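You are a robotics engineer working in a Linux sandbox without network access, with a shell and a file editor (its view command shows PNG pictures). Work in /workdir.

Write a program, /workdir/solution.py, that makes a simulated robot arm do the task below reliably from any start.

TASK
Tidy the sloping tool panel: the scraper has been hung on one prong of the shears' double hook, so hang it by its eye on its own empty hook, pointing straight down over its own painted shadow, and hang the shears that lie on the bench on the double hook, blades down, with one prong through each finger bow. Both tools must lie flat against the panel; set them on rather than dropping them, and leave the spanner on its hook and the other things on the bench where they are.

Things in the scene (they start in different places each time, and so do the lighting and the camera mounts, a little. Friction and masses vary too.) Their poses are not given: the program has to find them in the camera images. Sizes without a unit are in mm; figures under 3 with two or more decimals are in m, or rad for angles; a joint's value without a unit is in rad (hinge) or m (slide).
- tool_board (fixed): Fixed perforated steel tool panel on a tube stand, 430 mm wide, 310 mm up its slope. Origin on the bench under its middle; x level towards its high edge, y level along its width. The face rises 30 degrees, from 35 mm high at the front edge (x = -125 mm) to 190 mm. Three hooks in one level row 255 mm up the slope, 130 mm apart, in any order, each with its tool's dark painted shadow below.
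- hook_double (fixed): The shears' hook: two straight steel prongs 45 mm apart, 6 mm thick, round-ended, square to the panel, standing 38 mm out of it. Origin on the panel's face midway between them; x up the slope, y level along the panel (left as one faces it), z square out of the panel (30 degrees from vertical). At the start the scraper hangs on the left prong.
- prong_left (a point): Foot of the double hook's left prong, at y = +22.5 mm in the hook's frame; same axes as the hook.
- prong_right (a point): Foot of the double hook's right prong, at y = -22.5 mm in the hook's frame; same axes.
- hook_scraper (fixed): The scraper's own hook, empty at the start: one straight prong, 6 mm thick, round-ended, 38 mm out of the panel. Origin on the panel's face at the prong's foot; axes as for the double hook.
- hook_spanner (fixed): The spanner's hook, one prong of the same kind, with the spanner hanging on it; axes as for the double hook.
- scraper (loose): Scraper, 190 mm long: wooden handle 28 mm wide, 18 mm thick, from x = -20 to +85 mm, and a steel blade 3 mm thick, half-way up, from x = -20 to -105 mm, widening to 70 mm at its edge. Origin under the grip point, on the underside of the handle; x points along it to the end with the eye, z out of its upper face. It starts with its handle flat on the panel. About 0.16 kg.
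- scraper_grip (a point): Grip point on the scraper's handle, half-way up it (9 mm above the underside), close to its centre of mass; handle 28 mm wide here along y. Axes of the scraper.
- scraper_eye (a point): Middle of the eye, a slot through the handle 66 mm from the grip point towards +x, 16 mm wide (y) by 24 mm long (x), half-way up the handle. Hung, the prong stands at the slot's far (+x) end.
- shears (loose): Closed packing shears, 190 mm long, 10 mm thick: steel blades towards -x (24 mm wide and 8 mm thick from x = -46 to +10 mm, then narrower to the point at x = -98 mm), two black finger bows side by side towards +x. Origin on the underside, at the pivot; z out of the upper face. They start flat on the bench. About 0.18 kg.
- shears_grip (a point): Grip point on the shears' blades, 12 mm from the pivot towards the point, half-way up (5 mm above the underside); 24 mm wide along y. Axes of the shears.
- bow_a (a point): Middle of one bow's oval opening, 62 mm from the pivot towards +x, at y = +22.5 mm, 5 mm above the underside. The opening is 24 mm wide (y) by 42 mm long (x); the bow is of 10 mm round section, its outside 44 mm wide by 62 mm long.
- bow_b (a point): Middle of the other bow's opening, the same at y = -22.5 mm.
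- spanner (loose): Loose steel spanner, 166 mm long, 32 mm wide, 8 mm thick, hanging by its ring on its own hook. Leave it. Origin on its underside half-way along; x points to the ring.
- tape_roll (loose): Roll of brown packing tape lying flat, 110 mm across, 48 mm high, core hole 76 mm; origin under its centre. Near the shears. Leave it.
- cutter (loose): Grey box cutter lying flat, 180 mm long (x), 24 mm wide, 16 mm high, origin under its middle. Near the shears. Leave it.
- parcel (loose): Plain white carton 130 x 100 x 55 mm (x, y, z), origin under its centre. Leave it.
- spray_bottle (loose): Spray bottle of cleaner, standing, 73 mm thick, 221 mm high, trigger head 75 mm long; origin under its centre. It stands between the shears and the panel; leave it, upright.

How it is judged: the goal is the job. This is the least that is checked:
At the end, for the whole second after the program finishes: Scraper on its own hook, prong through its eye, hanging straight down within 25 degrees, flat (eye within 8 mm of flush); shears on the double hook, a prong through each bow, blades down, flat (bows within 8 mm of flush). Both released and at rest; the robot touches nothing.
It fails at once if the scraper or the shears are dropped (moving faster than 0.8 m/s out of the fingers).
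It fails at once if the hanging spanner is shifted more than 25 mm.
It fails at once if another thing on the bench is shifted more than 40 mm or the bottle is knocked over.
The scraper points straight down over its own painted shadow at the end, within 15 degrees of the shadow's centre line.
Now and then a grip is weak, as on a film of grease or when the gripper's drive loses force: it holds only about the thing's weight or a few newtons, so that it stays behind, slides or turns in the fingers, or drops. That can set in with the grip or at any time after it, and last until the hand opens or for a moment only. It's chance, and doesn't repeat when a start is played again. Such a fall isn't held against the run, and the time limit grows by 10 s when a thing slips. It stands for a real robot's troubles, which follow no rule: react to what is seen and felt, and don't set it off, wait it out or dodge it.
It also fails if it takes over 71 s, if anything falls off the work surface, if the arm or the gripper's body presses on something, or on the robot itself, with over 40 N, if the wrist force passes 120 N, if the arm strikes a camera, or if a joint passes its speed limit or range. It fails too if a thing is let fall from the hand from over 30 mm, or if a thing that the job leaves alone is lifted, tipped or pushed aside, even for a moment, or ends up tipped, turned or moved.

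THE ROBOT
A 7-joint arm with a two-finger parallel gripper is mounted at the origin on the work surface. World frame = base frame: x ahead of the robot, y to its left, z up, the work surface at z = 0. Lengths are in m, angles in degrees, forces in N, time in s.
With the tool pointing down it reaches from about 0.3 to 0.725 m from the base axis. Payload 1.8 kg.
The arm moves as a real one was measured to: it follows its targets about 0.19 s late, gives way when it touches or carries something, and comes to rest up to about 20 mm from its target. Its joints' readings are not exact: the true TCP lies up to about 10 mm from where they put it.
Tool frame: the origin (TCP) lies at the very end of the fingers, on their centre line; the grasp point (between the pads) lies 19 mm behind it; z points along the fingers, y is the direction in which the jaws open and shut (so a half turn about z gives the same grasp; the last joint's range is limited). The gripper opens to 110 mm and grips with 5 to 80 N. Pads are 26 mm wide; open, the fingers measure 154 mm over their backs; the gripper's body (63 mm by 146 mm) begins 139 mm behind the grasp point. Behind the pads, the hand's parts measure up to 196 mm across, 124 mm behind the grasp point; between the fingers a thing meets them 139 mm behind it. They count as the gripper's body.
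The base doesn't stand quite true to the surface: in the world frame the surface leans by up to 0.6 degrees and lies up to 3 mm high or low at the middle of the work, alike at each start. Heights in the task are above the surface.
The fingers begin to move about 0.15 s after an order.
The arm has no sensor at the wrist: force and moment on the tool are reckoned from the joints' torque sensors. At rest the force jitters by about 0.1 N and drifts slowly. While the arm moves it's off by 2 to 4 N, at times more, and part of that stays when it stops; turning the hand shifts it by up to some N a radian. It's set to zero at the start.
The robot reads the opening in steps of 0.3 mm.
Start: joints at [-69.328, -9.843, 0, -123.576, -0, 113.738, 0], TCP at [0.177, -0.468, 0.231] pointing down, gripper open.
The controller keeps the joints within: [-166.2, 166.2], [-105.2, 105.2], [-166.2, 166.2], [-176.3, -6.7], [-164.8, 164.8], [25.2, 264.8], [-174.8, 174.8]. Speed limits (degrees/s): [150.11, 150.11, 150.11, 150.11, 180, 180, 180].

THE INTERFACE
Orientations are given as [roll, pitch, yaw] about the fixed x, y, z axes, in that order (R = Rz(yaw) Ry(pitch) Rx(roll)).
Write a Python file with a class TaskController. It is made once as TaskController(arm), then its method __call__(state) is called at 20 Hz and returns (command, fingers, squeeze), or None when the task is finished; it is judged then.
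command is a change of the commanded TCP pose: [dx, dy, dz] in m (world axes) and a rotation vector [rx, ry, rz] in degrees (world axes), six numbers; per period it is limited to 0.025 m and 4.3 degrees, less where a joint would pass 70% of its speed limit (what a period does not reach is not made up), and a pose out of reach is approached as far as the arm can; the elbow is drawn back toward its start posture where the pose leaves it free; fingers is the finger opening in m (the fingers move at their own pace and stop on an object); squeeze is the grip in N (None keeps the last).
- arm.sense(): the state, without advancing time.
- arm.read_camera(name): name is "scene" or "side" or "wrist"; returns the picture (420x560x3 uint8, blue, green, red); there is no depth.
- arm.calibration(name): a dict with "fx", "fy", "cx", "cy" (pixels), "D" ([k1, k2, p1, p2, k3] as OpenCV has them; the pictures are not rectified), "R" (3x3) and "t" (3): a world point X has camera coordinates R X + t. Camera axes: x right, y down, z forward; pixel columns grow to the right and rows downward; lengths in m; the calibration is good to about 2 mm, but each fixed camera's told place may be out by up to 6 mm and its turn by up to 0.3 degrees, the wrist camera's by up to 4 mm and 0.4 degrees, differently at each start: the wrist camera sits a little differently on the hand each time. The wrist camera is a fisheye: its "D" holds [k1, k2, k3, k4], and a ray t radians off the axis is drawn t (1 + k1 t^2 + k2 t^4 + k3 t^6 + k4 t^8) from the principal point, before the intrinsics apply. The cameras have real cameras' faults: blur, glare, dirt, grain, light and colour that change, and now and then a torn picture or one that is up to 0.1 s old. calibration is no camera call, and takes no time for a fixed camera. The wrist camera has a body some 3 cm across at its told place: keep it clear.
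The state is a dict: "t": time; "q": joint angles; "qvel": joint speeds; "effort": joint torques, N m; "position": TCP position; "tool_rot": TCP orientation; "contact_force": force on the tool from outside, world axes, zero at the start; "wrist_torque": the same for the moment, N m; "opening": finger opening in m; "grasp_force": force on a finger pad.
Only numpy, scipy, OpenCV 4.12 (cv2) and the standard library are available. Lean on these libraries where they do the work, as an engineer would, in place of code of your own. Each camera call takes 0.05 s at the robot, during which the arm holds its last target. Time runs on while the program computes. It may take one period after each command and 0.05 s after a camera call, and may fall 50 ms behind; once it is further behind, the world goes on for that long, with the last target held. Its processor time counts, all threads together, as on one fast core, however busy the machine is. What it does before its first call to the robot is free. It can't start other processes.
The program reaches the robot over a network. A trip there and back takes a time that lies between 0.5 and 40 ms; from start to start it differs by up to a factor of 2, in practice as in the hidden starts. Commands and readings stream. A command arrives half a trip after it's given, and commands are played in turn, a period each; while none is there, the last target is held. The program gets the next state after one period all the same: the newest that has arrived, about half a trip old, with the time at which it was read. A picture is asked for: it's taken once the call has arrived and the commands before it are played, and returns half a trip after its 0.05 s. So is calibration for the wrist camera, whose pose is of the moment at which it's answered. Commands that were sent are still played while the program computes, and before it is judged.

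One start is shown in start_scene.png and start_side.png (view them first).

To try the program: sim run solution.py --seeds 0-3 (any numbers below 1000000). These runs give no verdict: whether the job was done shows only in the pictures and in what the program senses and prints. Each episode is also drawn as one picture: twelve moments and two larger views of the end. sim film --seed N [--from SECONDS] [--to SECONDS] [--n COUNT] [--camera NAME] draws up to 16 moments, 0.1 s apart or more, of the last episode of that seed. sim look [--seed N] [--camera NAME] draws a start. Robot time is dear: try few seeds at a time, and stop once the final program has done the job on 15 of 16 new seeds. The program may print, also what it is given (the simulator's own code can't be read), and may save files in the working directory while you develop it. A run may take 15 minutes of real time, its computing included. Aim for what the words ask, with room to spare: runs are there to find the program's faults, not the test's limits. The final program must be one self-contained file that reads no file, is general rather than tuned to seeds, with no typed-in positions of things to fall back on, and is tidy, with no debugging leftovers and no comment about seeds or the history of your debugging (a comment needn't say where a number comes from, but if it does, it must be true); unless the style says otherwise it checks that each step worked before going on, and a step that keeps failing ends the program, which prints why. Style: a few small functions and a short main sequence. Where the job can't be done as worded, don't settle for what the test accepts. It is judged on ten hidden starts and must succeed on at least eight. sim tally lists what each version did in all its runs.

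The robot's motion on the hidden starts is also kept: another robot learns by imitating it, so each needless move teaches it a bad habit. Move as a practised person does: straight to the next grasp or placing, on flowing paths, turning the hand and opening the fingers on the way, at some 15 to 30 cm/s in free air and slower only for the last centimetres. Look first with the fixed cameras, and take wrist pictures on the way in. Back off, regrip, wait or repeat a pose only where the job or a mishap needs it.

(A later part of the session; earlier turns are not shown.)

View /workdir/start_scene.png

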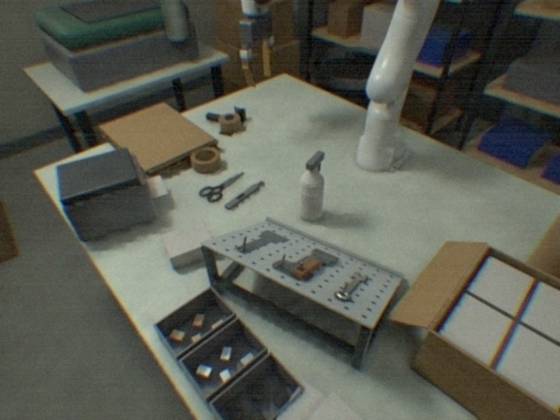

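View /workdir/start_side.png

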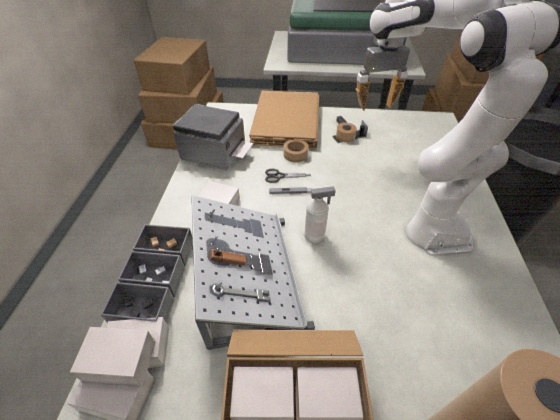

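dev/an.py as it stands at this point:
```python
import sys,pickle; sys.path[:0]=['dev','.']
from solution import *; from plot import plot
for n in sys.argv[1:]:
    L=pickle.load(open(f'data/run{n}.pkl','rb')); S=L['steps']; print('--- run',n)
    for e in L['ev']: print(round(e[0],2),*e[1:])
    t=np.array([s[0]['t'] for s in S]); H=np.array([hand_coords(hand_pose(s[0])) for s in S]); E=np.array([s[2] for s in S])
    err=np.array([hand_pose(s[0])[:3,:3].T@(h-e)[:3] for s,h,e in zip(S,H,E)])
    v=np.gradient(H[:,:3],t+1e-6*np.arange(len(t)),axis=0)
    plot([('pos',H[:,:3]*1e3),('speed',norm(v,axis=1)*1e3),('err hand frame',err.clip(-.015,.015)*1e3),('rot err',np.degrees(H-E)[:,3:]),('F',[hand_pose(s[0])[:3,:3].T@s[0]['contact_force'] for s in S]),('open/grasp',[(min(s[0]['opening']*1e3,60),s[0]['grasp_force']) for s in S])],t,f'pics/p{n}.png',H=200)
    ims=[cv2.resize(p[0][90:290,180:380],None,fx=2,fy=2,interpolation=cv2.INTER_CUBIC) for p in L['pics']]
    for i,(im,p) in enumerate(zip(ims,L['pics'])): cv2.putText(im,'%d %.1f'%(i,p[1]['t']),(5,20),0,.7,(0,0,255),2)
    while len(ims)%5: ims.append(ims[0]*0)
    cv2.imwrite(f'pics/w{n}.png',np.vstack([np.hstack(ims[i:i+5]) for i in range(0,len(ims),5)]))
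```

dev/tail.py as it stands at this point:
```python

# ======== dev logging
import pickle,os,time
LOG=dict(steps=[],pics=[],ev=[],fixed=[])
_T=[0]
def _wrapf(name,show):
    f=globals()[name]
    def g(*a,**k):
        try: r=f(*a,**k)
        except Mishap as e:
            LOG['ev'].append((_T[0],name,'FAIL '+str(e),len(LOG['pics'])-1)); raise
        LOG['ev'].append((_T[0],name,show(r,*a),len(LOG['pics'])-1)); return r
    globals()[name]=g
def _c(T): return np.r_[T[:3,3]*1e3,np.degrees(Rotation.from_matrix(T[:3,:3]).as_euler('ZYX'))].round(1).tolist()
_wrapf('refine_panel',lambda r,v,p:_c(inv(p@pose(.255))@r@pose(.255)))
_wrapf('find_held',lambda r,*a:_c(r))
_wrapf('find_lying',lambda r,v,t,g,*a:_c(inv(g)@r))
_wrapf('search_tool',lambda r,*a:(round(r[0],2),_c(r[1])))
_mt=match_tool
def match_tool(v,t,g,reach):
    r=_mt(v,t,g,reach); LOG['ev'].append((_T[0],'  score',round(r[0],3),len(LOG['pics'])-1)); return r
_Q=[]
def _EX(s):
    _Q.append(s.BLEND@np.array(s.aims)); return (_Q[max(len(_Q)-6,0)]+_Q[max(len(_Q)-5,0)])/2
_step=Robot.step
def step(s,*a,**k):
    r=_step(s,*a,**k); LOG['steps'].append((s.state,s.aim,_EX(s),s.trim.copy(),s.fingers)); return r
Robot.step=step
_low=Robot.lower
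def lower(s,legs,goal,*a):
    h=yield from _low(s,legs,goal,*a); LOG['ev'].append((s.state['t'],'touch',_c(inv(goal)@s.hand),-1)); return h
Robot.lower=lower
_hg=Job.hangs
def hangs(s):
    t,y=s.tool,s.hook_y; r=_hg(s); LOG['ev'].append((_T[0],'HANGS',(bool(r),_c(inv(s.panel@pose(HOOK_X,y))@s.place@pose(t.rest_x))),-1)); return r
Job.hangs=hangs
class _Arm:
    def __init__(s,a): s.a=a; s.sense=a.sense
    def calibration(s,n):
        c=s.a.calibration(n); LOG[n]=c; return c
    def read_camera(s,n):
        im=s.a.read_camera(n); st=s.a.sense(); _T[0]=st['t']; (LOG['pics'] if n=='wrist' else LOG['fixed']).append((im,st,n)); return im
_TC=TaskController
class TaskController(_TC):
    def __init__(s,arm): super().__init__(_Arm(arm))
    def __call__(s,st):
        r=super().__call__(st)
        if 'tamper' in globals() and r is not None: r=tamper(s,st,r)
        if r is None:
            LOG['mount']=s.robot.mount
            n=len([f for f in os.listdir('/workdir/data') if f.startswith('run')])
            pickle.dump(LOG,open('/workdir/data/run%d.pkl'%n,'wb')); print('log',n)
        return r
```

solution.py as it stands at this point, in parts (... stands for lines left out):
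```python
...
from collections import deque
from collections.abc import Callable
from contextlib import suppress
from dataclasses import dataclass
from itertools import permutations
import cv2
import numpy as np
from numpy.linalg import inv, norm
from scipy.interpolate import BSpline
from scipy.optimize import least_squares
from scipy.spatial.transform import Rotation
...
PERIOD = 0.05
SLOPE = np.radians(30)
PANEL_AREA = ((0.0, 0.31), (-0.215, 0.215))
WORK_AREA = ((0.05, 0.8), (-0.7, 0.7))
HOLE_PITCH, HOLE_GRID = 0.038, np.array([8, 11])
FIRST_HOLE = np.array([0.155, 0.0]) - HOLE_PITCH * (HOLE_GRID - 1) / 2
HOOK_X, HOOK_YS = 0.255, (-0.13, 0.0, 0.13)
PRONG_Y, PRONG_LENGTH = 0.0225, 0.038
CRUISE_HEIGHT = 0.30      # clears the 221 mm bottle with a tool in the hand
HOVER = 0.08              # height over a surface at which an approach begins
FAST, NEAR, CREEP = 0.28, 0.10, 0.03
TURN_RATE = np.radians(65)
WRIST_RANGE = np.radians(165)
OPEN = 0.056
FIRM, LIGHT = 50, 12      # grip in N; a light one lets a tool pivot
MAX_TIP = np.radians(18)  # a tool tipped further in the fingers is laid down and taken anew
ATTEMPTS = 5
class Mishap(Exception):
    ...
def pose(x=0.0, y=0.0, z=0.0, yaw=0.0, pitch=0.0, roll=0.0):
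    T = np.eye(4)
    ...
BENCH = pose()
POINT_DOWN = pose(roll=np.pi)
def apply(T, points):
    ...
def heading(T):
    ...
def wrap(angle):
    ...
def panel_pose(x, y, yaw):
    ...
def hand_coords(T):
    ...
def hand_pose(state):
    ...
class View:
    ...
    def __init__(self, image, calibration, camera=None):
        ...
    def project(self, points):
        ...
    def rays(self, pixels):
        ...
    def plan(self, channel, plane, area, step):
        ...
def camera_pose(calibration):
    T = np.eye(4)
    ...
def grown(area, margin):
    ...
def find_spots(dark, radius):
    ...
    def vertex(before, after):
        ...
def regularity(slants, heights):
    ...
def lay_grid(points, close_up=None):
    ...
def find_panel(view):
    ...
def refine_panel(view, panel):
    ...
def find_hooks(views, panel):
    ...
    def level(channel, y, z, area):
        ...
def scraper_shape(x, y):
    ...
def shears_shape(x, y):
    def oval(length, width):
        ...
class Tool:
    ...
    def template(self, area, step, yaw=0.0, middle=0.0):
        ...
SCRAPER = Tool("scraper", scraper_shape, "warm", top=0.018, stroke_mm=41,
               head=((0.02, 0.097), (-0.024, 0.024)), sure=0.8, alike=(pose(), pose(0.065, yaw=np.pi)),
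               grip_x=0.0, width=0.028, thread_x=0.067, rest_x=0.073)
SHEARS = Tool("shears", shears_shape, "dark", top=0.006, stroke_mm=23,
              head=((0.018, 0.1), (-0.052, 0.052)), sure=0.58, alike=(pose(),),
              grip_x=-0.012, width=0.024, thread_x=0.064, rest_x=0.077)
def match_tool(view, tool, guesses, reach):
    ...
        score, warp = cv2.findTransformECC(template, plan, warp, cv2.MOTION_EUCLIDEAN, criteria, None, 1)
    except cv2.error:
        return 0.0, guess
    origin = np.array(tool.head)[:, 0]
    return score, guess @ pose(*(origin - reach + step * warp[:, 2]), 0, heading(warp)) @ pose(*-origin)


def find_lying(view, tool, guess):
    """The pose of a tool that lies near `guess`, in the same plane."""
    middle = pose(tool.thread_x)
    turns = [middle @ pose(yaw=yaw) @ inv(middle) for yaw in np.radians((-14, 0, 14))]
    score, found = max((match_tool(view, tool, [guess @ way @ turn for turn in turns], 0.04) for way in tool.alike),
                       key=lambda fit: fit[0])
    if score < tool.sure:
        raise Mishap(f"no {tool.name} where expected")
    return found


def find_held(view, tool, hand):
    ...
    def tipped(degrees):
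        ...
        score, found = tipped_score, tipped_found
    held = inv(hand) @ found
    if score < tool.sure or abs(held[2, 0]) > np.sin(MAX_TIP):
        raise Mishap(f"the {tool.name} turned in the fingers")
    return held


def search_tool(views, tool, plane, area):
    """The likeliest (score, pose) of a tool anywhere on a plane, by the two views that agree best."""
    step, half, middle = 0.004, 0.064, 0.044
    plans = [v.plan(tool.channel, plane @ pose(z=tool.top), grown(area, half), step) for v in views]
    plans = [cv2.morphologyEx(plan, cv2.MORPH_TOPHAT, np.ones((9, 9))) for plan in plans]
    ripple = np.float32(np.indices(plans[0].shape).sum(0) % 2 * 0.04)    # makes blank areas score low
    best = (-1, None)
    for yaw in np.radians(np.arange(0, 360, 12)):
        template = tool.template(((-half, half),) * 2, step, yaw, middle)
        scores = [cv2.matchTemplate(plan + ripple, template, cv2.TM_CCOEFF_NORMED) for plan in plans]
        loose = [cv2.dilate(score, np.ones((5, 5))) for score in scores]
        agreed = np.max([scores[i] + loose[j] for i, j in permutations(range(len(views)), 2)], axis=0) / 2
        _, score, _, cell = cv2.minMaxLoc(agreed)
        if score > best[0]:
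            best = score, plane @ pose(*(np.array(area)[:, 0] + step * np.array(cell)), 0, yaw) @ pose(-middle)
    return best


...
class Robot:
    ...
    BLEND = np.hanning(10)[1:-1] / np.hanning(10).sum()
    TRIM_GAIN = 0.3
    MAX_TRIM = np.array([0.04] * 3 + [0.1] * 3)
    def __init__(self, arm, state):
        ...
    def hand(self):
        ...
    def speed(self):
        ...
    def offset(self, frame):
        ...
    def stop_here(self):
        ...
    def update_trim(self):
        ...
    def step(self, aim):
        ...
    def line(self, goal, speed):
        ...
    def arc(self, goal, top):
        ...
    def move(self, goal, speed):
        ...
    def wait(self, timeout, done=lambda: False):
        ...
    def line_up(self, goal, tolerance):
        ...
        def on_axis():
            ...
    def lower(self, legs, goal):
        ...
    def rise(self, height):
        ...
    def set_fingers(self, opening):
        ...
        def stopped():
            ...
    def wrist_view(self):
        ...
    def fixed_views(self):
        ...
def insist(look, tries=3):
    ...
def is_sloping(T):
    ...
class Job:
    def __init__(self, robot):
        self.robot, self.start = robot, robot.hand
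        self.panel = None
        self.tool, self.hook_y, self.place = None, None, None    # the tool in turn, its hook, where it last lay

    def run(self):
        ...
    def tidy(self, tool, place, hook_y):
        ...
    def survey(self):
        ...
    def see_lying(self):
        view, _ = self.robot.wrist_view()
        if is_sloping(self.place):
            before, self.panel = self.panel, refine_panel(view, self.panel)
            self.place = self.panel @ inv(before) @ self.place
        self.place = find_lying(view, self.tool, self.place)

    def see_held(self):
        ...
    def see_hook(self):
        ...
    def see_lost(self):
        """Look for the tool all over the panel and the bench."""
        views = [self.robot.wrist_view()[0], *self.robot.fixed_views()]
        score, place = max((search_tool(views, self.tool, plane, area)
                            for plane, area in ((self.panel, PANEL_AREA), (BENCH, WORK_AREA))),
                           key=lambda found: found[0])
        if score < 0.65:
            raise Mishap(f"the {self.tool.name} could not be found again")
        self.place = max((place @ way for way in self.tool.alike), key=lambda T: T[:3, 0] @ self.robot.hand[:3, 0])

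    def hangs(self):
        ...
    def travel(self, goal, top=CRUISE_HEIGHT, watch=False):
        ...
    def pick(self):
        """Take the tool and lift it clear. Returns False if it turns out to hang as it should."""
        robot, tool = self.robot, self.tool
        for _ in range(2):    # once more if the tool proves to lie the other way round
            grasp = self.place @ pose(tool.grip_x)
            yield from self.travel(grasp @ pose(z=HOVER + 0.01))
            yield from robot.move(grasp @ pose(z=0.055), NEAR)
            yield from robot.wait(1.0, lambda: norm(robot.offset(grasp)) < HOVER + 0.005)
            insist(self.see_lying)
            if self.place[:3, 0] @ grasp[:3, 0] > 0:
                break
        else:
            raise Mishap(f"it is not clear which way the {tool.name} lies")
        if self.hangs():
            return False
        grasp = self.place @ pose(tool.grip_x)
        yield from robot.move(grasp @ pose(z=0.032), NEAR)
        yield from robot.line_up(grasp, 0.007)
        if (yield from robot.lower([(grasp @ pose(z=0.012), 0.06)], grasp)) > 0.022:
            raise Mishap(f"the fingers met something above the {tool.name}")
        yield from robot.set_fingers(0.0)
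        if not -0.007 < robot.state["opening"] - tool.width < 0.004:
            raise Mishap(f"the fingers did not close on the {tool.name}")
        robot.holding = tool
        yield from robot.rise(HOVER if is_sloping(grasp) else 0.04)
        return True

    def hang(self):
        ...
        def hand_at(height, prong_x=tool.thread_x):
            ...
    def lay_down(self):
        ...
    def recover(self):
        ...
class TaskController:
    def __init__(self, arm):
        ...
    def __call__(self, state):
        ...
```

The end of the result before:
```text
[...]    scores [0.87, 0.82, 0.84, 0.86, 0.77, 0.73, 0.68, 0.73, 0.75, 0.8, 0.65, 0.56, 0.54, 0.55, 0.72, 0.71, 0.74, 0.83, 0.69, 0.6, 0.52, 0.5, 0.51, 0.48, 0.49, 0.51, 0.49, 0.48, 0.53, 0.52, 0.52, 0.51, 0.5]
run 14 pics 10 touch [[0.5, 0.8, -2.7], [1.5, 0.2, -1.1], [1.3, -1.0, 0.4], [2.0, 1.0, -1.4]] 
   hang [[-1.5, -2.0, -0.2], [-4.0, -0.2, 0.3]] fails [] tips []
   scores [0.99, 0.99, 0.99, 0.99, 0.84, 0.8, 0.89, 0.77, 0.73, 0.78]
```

```bash
cd /workdir; python3 dev/an.py 13 8 12| sed -n '1,150p' | grep -v HANGS; sim film --seed 6 --from 17.5 --to 50 --n 16 --camera side; ls -t pics | head -20
```

View /workdir/pics/w13.png

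View /workdir/pics/p13.png

```text
--- run 13
0.1 search_tool (0.84, [482.4, -185.9, 0.0, 36.0, 0.0, 0.0]) -1
4.61 refine_panel [6.8, 1.0, 2.8, 0.4, -0.3, 0.9] 0
4.61   score 0.87 0
4.61   score 0.79 0
4.61 find_lying [-1.3, 2.0, 0.0, -1.7, 0.0, -0.0] 0
6.56 touch [0.2, 0.9, -3.9, 0.0, -0.1, -0.1] -1
9.56 refine_panel [-1.3, -5.4, 2.3, 0.1, -0.2, -1.0] 1
9.56   score 0.814 1
9.56   score 0.823 1
9.56 find_held [-5.3, -0.1, 0.0, 0.8, 0.0, -0.0] 1
10.46 refine_panel [0.5, 0.4, -0.3, -0.1, -0.1, 0.1] 2
10.46   score 0.839 2
10.46   score 0.842 2
10.46 find_held [-5.2, 0.3, 0.0, 0.4, 0.0, 0.0] 2
12.21 touch [1.4, 0.1, -3.1, 0.0, -0.1, 0.1] -1
13.41 refine_panel [-1.6, 0.5, 0.1, 0.1, -0.1, 0.1] 3
13.41   score 0.865 3
13.41   score 0.793 3
13.41 find_lying [-2.5, -2.0, 0.0, 1.1, 0.0, -0.0] 3
16.11   score 0.765 4
16.11 find_lying [0.1, -17.9, 0.0, 4.2, 0.0, 0.0] 4
18.21 touch [1.2, -2.1, 0.4, 0.1, -0.1, 0.1] -1
19.36   score 0.642 5
19.36   score 0.729 5
19.36 find_held [11.2, -1.8, -2.6, 0.1, 13.0, 0.0] 5
20.36   score 0.675 6
20.36 find_lying [0.1, -6.7, 0.0, 0.7, 0.0, 0.0] 6
21.11   score 0.731 7
21.11 find_lying [0.9, 1.8, 0.0, -0.8, 0.0, 0.0] 7
22.76 touch [-0.8, -1.2, -0.3, 0.2, 0.1, -0.1] -1
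23.92   score 0.751 8
23.92   score 0.622 8
23.92 find_held [13.7, -1.2, 0.0, 2.2, 0.0, 0.0] 8
26.27   score 0.796 9
26.27   score 0.674 9
26.27 find_held [13.4, -0.5, -0.0, 2.1, 0.0, 0.0] 9
27.57 refine_panel FAIL the wrist picture does not fit the panel 10
27.62 refine_panel FAIL the wrist picture does not fit the panel 11
27.67 refine_panel [1.5, 4.8, -1.8, -0.1, 0.3, 0.9] 12
27.67   score 0.646 12
27.67   score 0.569 12
27.67 find_held [13.4, -0.6, 0.0, 2.0, 0.0, 0.0] 12
28.32 refine_panel [-0.1, 0.3, 0.4, 0.0, -0.1, 0.0] 13
28.32   score 0.563 13
28.32   score 0.499 13
28.32 find_held FAIL the shears turned in the fingers 13
28.37 refine_panel [-0.0, -0.1, -0.2, -0.0, 0.1, -0.0] 14
28.37   score 0.538 14
28.37   score 0.481 14
28.37 find_held FAIL the shears turned in the fingers 14
28.43 refine_panel [-0.0, 0.0, 0.1, -0.0, -0.0, 0.0] 15
28.43   score 0.547 15
28.43   score 0.49 15
28.43 find_held FAIL the shears turned in the fingers 15
34.67 touch [0.0, -0.2, 0.3, 0.0, -0.1, -0.1] -1
36.67   score 0.721 16
36.67 find_lying [1.2, -4.5, 0.0, 1.7, 0.0, 0.0] 16
37.17   score 0.712 17
37.17 find_lying [-0.0, -0.6, 0.0, 0.3, 0.0, 0.0] 17
38.98 touch [-0.6, -1.7, -0.2, 0.2, 0.2, -0.2] -1
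40.12   score 0.74 18
40.12   score 0.613 18
40.12 find_held [13.7, -1.2, 0.0, 2.2, 0.0, 0.0] 18
42.52   score 0.827 19
42.52   score 0.7 19
42.52 find_held [13.7, -0.0, -0.0, 1.6, 0.0, 0.0] 19
43.83 refine_panel [0.5, -0.5, -0.1, -0.0, 0.2, -0.0] 20
43.83   score 0.692 20
43.83   score 0.589 20
43.83 find_held [13.2, -0.2, -0.0, 1.6, 0.0, -0.0] 20
45.38 refine_panel [-0.4, 0.4, 0.1, 0.0, -0.1, 0.1] 21
45.38   score 0.597 21
45.38   score 0.525 21
45.38 find_held [13.6, -0.7, -0.0, 2.0, 0.0, -0.0] 21
47.52 touch [0.5, 0.4, -3.7, -0.0, -0.1, -0.0] -1
48.78 refine_panel [-0.9, 0.2, 0.2, 0.0, -0.1, -0.0] 22
48.78   score 0.516 22
48.78 find_lying FAIL no shears where expected 22
48.83 refine_panel [0.2, -0.1, 0.1, -0.0, -0.0, 0.0] 23
48.83   score 0.499 23
48.83 find_lying FAIL no shears where expected 23
48.88 refine_panel [0.1, 0.0, 0.1, -0.0, -0.0, -0.0] 24
48.88   score 0.51 24
48.88 find_lying FAIL no shears where expected 24
49.73 refine_panel [0.5, -0.2, -0.1, -0.0, 0.2, -0.0] 25
49.73   score 0.477 25
49.73 find_lying FAIL no shears where expected 25
49.78 refine_panel [0.7, 0.3, 0.4, -0.0, -0.1, -0.0] 26
49.78   score 0.486 26
49.78 find_lying FAIL no shears where expected 26
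49.93 search_tool (0.68, [569.7, 413.0, 136.4, 14.9, -30.5, 0.7]) 27
49.93 search_tool (0.43, [378.4, -537.9, 0.0, 36.0, 0.0, 0.0]) 27
50.65 refine_panel [-0.1, -0.3, -0.1, -0.0, 0.0, -0.0] 28
50.65   score 0.512 28
50.65 find_lying FAIL no shears where expected 28
50.7 refine_panel [0.4, -0.1, 0.1, -0.0, -0.0, -0.0] 29
50.7   score 0.495 29
50.7 find_lying FAIL no shears where expected 29
50.75 refine_panel [0.1, -0.0, -0.1, 0.0, 0.0, 0.0] 30
50.75   score 0.483 30
50.75 find_lying FAIL no shears where expected 30
51.9 refine_panel [-0.2, -0.2, -0.1, 0.0, -0.2, -0.0] 31
51.9   score 0.527 31
51.9 find_lying FAIL no shears where expected 31
51.95 refine_panel [-0.0, -0.1, -0.1, -0.0, 0.0, 0.0] 32
51.95   score 0.523 32
51.95 find_lying FAIL no shears where expected 32
52.11 search_tool (0.73, [570.1, 412.5, 136.0, 14.9, -30.6, 0.6]) 33
52.11 search_tool (0.43, [378.4, -537.9, 0.0, 36.0, 0.0, 0.0]) 33
52.72 refine_panel [0.2, 0.0, -0.0, -0.0, 0.1, 0.0] 34
52.72   score 0.517 34
52.72 find_lying FAIL no shears where expected 34
52.77 refine_panel [-0.0, 0.1, -0.2, 0.0, 0.0, -0.0] 35
52.77   score 0.508 35
52.77 find_lying FAIL no shears where expected 35
52.82 refine_panel [0.1, -0.1, 0.1, 0.0, -0.0, 0.0] 36
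52.82   score 0.503 36
52.82 find_lying FAIL no shears where expected 36
--- run 8
0.11 search_tool (0.84, [522.4, -310.1, 0.0, -36.0, 0.0, 0.0]) -1
4.33 refine_panel [13.1, 4.5, 0.7, 0.1, -0.5, -0.0] 0
4.33   score 0.99 0
4.33   score 0.831 0
4.33 find_lying [-2.0, 0.0, -0.0, 0.0, 0.0, 0.0] 0
5.92 touch [0.6, 0.6, -2.3, -0.0, -0.0, 0.1] -1
9.03 refine_panel [-4.6, -6.4, -4.1, 0.1, 0.5, -1.0] 1
9.03   score 0.955 1
9.03   score 0.939 1
9.03 find_held [-4.8, 2.9, -0.0, -1.6, 0.0, 0.0] 1
9.82 refine_panel [-0.2, 0.3, 0.1, 0.0, -0.0, -0.1] 2
9.82   score 0.984 2
9.82   score 0.978 2
9.82 find_held [-4.7, 2.7, 0.0, -1.3, 0.0, 0.0] 2
11.43 touch [0.4, -0.3, -1.2, 0.0, 0.0, -0.0] -1
12.68 refine_panel [-0.1, 1.2, 0.0, 0.0, -0.3, 0.2] 3
12.68   score 0.98 3
12.68   score 0.809 3
12.68 find_lying [-1.5, -3.4, -0.0, 0.9, 0.0, 0.0] 3
15.73   score 0.874 4
15.73 find_lying [8.4, -2.6, 0.0, 4.2, 0.0, 0.0] 4
17.43 touch [0.8, 1.7, 0.8, -0.0, -0.0, 0.4] -1
picture: /workdir/pics/part_1_6.png
part_1_6.png
w12.png
p12.png
w8.png
p8.png
w13.png
p13.png
film_34_13.png
film_34_12.png
film_34_11.png
film_34_10.png
film_34_9.png
film_34_8.png
film_34_7.png
film_34_6.png
part_0_6.png
w6.png
p6.png
film_26_7.png
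film_26_6.png
```

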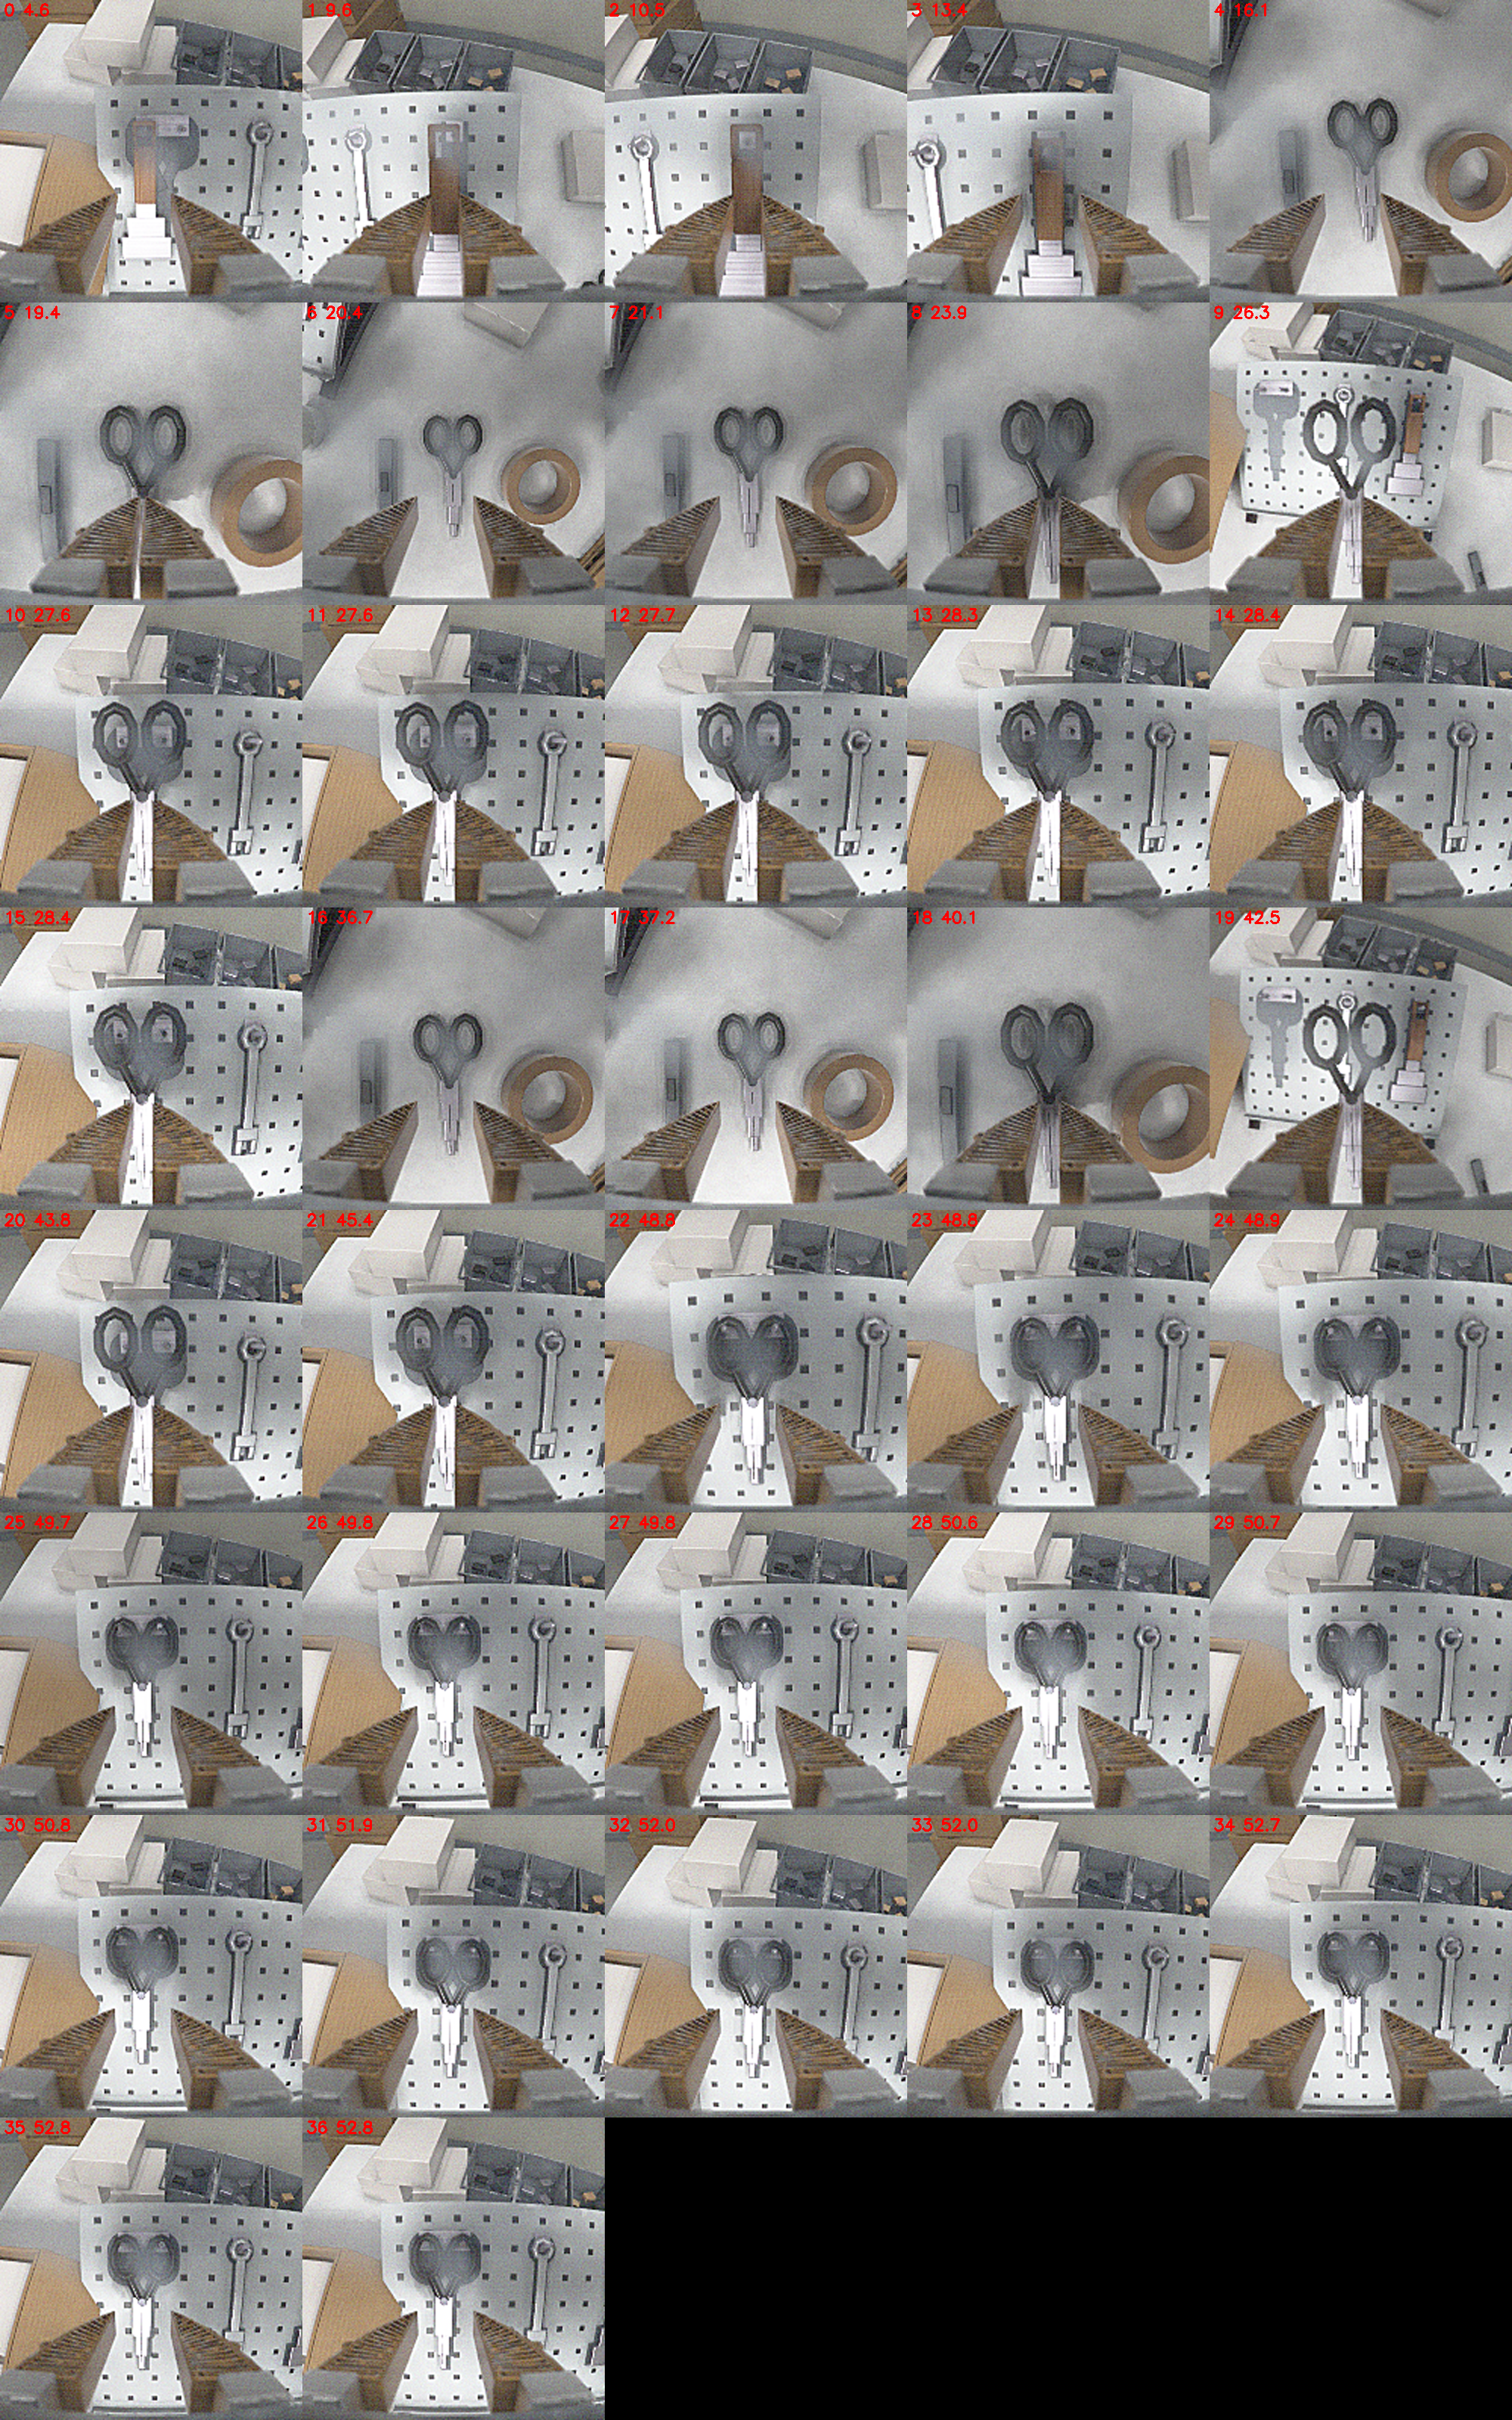

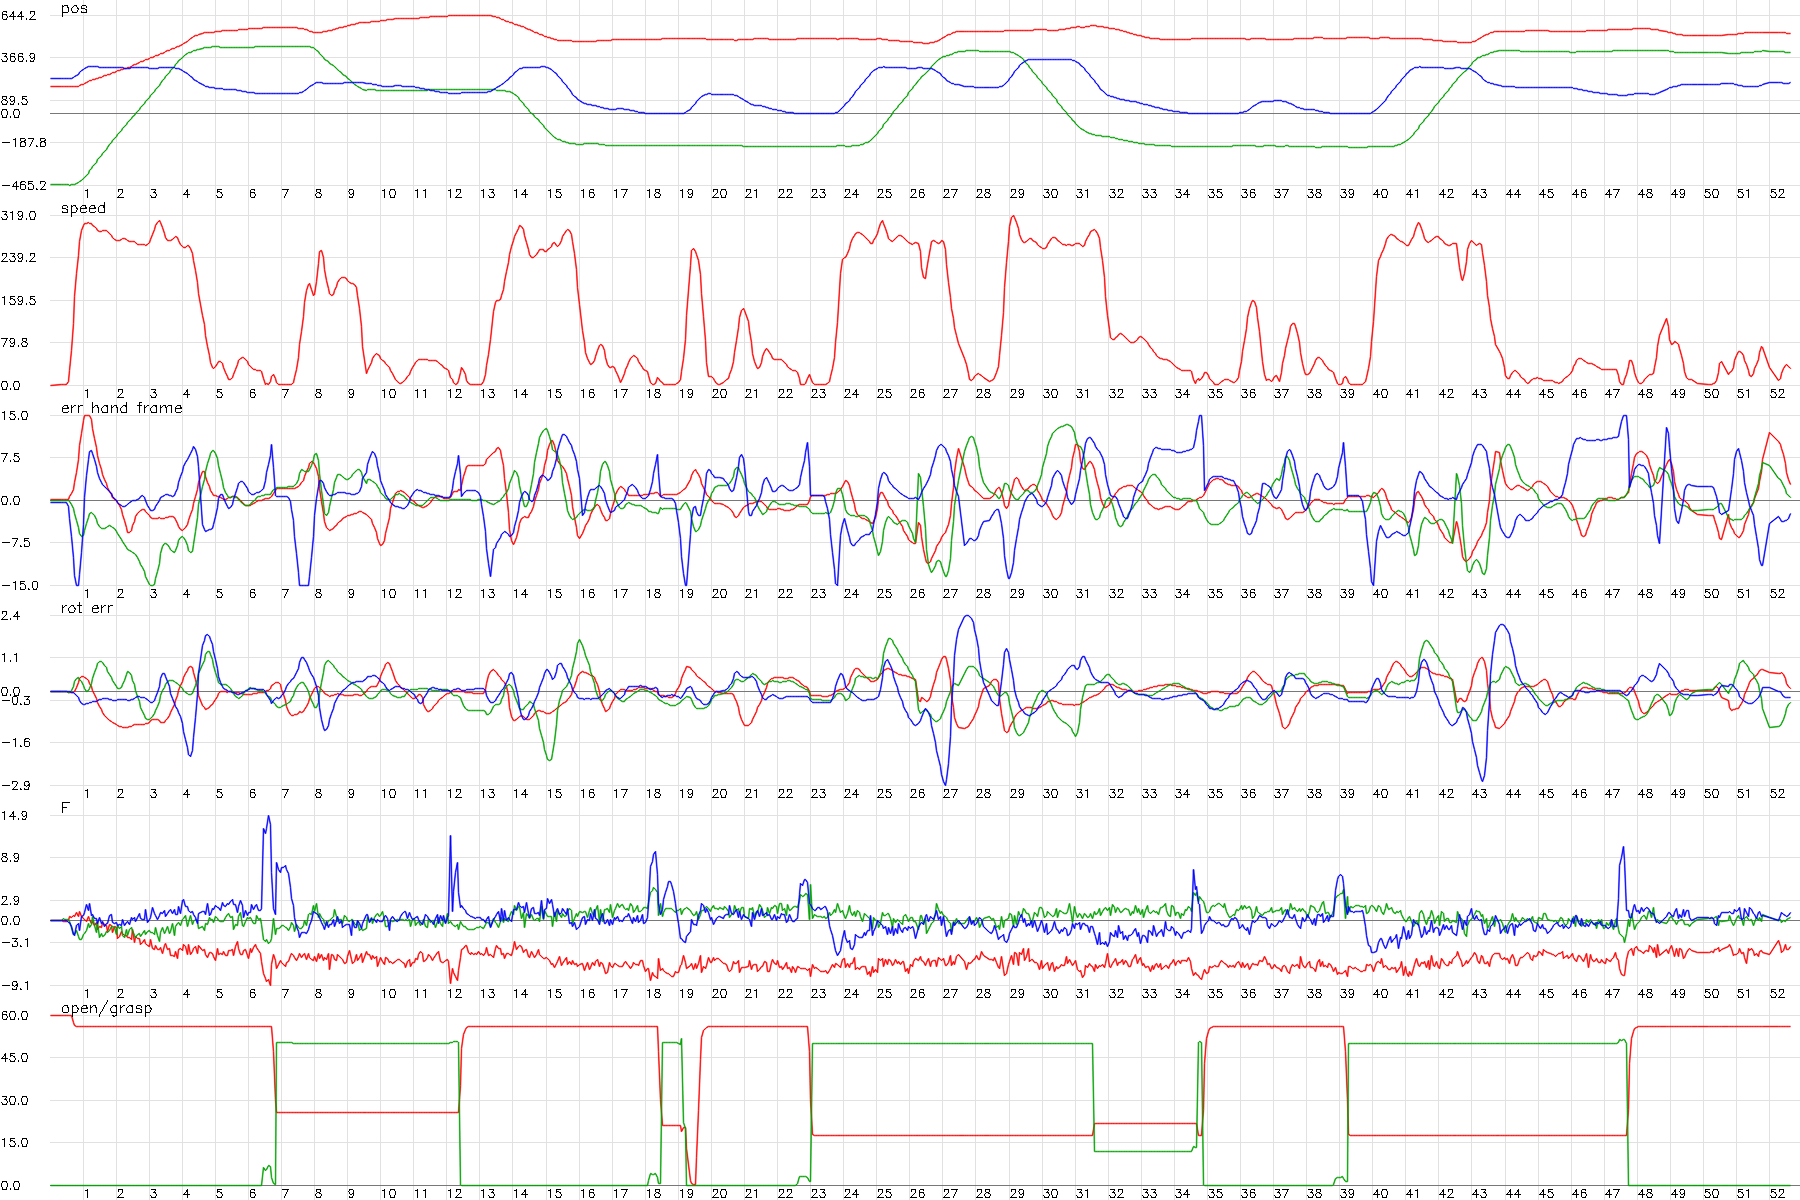

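```bash
cd /workdir; cat > dev/t8.py <<'E'
import sys,pickle,time; sys.path.insert(0,'.')
from solution import *
np.set_printoptions(precision=2,suppress=True,linewidth=220)
pos=[];neg=[];negh=[]
for n in [2,3,4,5,7,8,9,10,11,12,13,14]:
    L=pickle.load(open(f'data/run{n}.pkl','rb')); F=[View(f[0],L[f[2]]) for f in L['fixed'][:2]]; P0=panel_pose(*find_panel(F[0])[0]); yd,ys=find_hooks(F,P0)
    print(n,sorted({round(p[1]['opening']*1e3) for p in L['pics']}),end='; ')
    for k,p in enumerate(L['pics']):
        H=hand_pose(p[1]); v=View(p[0],L['wrist'],H@L['mount']); pl=lambda T,r:v.plan('dark',T@pose(z=.006),grown(SHEARS.head,r),.001)
        if .01<p[1]['opening']<.0235: pos.append((n,k,pl(H@pose(.012),.02)))
        elif is_sloping(H):
            try: P=refine_panel(v,P0)
            except Mishap: print('nofit',k); continue
            if k>5: pos.append((n,k,pl(P@pose(.175,yd),.02)))
            elif k>0 and abs(yd-ys)<.2: neg.append((n,k,pl(P@pose(.175,yd),.02)))
            if k>0 and k<5: negh.append((n,k,pl(H@pose(.012),.02)))
t=SHEARS.template(SHEARS.head,.001); G=lambda p,s:cv2.GaussianBlur(p,(0,0),s); TH=lambda p,k:cv2.morphologyEx(p,cv2.MORPH_TOPHAT,np.ones((k,k)))
def ncc(a,b): return cv2.matchTemplate(a,b,cv2.TM_CCOEFF_NORMED).max()
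def lcn(p,s,e): d=p-G(p,s); return d/np.sqrt(G(d*d,2*s)+e*e)
def ori(p,s,e,w=None):
    p=G(p,s); g=np.dstack([cv2.Sobel(p,-1,1,0),cv2.Sobel(p,-1,0,1)])/8; return (g/np.sqrt((g*g).sum(2,keepdims=True)+e*e)).astype('f4')
def oc(p,s,e):
    tg=ori(t,.5,1e3); tg/=norm(tg,axis=2).sum(); return cv2.matchTemplate(ori(p,s,e),tg,cv2.TM_CCORR).max()
V={'now':lambda p:ncc(TH(G(p,1.8),23),t),'th15':lambda p:ncc(TH(G(p,1.8),15),t),'sqrt':lambda p:ncc(np.sqrt(TH(G(p,1.8),19)+.01),t),
'lcn':lambda p:ncc(lcn(G(p,1.8),5,.02),t-G(t,5)),'lcn4':lambda p:ncc(lcn(G(p,2.2),4,.01),lcn(t,4,.1)),'thl':lambda p:ncc((lambda q:q/(G(q,8)+.02))(TH(G(p,1.8),19)),t),
'ori':lambda p:oc(p,2,.005),'ori2':lambda p:oc(p,2,.002),'ori3':lambda p:oc(p,2.6,.002),'ori1.5':lambda p:oc(p,1.5,.005)}
print()
for k,f in V.items():
    a=np.array([f(p[2]) for p in pos]); b=np.array([f(p[2]) for p in neg]); c=np.array([f(p[2]) for p in negh]); h=np.array([p[0]==13 for p in pos])
    print(k,'hard',np.percentile(a[h],[0,50]),'rest',np.percentile(a[~h],[0,10,50]),'neg',np.percentile(b,[50,100]),np.percentile(c,[50,100]))
E
python3 dev/t8.py
```

```text
2 [21, 26, 56]; 3 [21, 26, 56]; 4 [21, 26, 56]; 5 [21, 26, 56]; 7 [21, 26, 56]; 8 [21, 26, 56]; 9 [21, 26, 56]; 10 [21, 26, 56]; 11 [21, 26, 56]; 12 [21, 26, 56]; 13 [2, 18, 26, 56]; 14 [21, 26, 56]; 
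now hard [0.47 0.52] rest [0.62 0.7  0.78] neg [0.23 0.36] [0.22 0.29]
th15 hard [0.43 0.48] rest [0.59 0.67 0.75] neg [0.22 0.32] [0.19 0.31]
sqrt hard [0.48 0.54] rest [0.64 0.72 0.78] neg [0.26 0.4 ] [0.24 0.33]
lcn hard [0.35 0.48] rest [0.38 0.57 0.71] neg [0.29 0.34] [0.19 0.34]
lcn4 hard [0.3  0.44] rest [0.36 0.55 0.72] neg [0.29 0.33] [0.19 0.33]
thl hard [0.36 0.53] rest [0.47 0.55 0.73] neg [0.3  0.36] [0.19 0.31]
ori hard [0.4  0.58] rest [0.51 0.69 0.81] neg [0.31 0.38] [0.21 0.36]
ori2 hard [0.4  0.59] rest [0.51 0.69 0.81] neg [0.32 0.42] [0.23 0.39]
ori3 hard [0.47 0.66] rest [0.55 0.78 0.89] neg [0.38 0.47] [0.24 0.42]
ori1.5 hard [0.35 0.51] rest [0.45 0.57 0.68] neg [0.27 0.33] [0.18 0.3 ]
```

```bash
cd /workdir; python3 - <<'E'
s=open('solution.py').read()
def rep(a,b):
    global s
    assert s.count(a)==1,(a,s.count(a)); s=s.replace(a,b)
a=s.index("def find_lying"); b=s.index("def search_tool")
s=s[:a]+'''def is_seen(tool, score, found, expected):
    """Whether a fit can be trusted. A smear on the lens weakens it, so less will do at the expected place."""
    miss = norm(apply(found, (tool.thread_x, 0, 0)) - apply(expected, (tool.thread_x, 0, 0)))
    return score > tool.sure - (0.18 if miss < 0.01 else 0.0)


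def find_lying(view, tool, guesses):
    """The pose of a tool that lies near one of `guesses`, in the same plane."""
    middle = pose(tool.thread_x)
    turns = [middle @ pose(yaw=yaw) @ inv(middle) for yaw in np.radians((-14, 0, 14))]
    fit = max(((*match_tool(view, tool, [guess @ turn for turn in turns], 0.04), guess) for guess in guesses),
              key=lambda fit: fit[0])
    if not is_seen(tool, *fit):
        raise Mishap(f"no {tool.name} where expected")
    return fit[1]


def find_held(view, tool, hand):
    """The tool's pose in the hand's frame; it may have slid or tipped between the pads."""
    flat, *tipped = [hand @ pose(pitch=pitch) @ pose(-tool.grip_x) for pitch in np.radians((0, -24, -13, 13, 24, 36))]
    score, found = match_tool(view, tool, [flat], 0.02)
    tipped_score, tipped_found = match_tool(view, tool, tipped, 0.02)
    if tipped_score > score + 0.04:
        score, found = tipped_score, tipped_found
    held = inv(hand) @ found
    if not is_seen(tool, score, found, flat) or abs(held[2, 0]) > np.sin(MAX_TIP):
        raise Mishap(f"the {tool.name} turned in the fingers")
    return held


'''+s[b:]
rep("sure=0.8,","sure=0.78,")
rep('''        self.place = find_lying(view, self.tool, self.place)
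''','''        self.place = find_lying(view, self.tool, [self.place @ way for way in self.ways])
        self.ways = [pose()]
''')
rep('''        self.place = max((place @ way for way in self.tool.alike), key=lambda T: T[:3, 0] @ self.robot.hand[:3, 0])
''','''        self.ways = self.tool.alike
        self.place = max((place @ way for way in self.ways), key=lambda T: T[:3, 0] @ self.robot.hand[:3, 0])
''')
rep('''its hook, where it last lay
''','''its hook, where it last lay
        self.ways = [pose()]                                     # the ways round it may lie there
''')
rep("-0.007 < robot.state","-0.011 < robot.state")
open('solution.py','w').write(s)
t=open('dev/tail.py').read().replace("_c(inv(g)@r)","_c(inv(g[0])@r)"); open('dev/tail.py','w').write(t)
E
cat > dev/t9.py <<'E'
import sys,pickle,time; sys.path.insert(0,'.')
import solution as S
from solution import *
np.set_printoptions(precision=2,suppress=True,linewidth=220)
_lg=S.lay_grid; _ls=S.least_squares; last={}
def lg(*a): r=_lg(*a); last.update(n=r[0].sum(),lead=r[2]); return r
def ls(*a,**k): r=_ls(*a,**k); last.update(res=np.median(abs(r.fun)),rot=np.degrees(norm(r.x[3:]))); return r
S.lay_grid=lg; S.least_squares=ls
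for n in sys.argv[1:]:
    L=pickle.load(open(f'data/run{n}.pkl','rb')); P0=panel_pose(*find_panel(View(L['fixed'][0][0],L['side']))[0]); o=[]
    for e in L['ev']:
        if e[1]=='refine_panel':
            p=L['pics'][e[3]]; v=View(p[0],L['wrist'],hand_pose(p[1])@L['mount'])
            try: refine_panel(v,P0)
            except Mishap as m: print('  fail',n,e[3],last)
            o.append(list(last.values()))
    print(n,list(last),np.min(o,0),np.max(o,0))
E
python3 dev/t9.py $(seq 0 14)
```

```text
0 ['n', 'lead', 'res', 'rot'] [37.    4.82  0.05  0.84] [51.    7.73  0.08  1.01]
1 ['n', 'lead', 'res', 'rot'] [40.    3.37  0.06  0.68] [59.    9.67  0.11  1.31]
2 ['n', 'lead', 'res', 'rot'] [33.    3.1   0.06  0.52] [45.    4.6   0.09  0.9 ]
3 ['n', 'lead', 'res', 'rot'] [36.    3.56  0.06  0.29] [49.    7.04  0.08  0.91]
  fail 4 8 {'n': np.int64(32), 'lead': np.float64(0.0031484309837601643), 'res': np.float64(0.04944142583639177), 'rot': np.float64(0.9611713626291756)}
  fail 4 9 {'n': np.int64(33), 'lead': np.float64(0.0026192052438993585), 'res': np.float64(0.06914890644296179), 'rot': np.float64(1.1223368579712216)}
4 ['n', 'lead', 'res', 'rot'] [32.    0.    0.05  0.78] [54.    7.43  0.08  1.12]
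5 ['n', 'lead', 'res', 'rot'] [34.    3.35  0.04  0.62] [55.    6.48  0.07  1.02]
  fail 6 23 {'n': np.int64(49), 'lead': np.float64(0.016306668278964764), 'res': np.float64(0.06910514051729422), 'rot': np.float64(0.8050163315593999)}
6 ['n', 'lead', 'res', 'rot'] [27.    0.02  0.05  0.57] [55.    9.38  0.09  3.09]
7 ['n', 'lead', 'res', 'rot'] [34.    2.44  0.05  1.05] [47.    6.58  0.09  1.35]
8 ['n', 'lead', 'res', 'rot'] [32.    0.84  0.05  0.62] [56.    6.48  0.1   1.12]
9 ['n', 'lead', 'res', 'rot'] [36.    3.25  0.05  0.75] [55.    9.38  0.08  0.89]
10 ['n', 'lead', 'res', 'rot'] [34.    2.09  0.04  0.57] [55.    9.9   0.07  1.02]
11 ['n', 'lead', 'res', 'rot'] [32.    0.72  0.06  0.76] [52.    6.59  0.09  1.13]
12 ['n', 'lead', 'res', 'rot'] [36.    2.8   0.06  0.61] [44.    7.73  0.09  0.95]
  fail 13 10 {'n': np.int64(39), 'lead': np.float64(0.13992123686525915), 'res': np.float64(0.06039018461562762), 'rot': np.float64(1.1435702338266933)}
  fail 13 11 {'n': np.int64(41), 'lead': np.float64(0.0008920480976541967), 'res': np.float64(0.08439845512083366), 'rot': np.float64(1.0813343389676224)}
13 ['n', 'lead', 'res', 'rot'] [39.    0.    0.05  0.77] [56.    5.59  0.08  1.27]
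14 ['n', 'lead', 'res', 'rot'] [42.    3.34  0.05  0.95] [56.    9.43  0.08  1.17]
```

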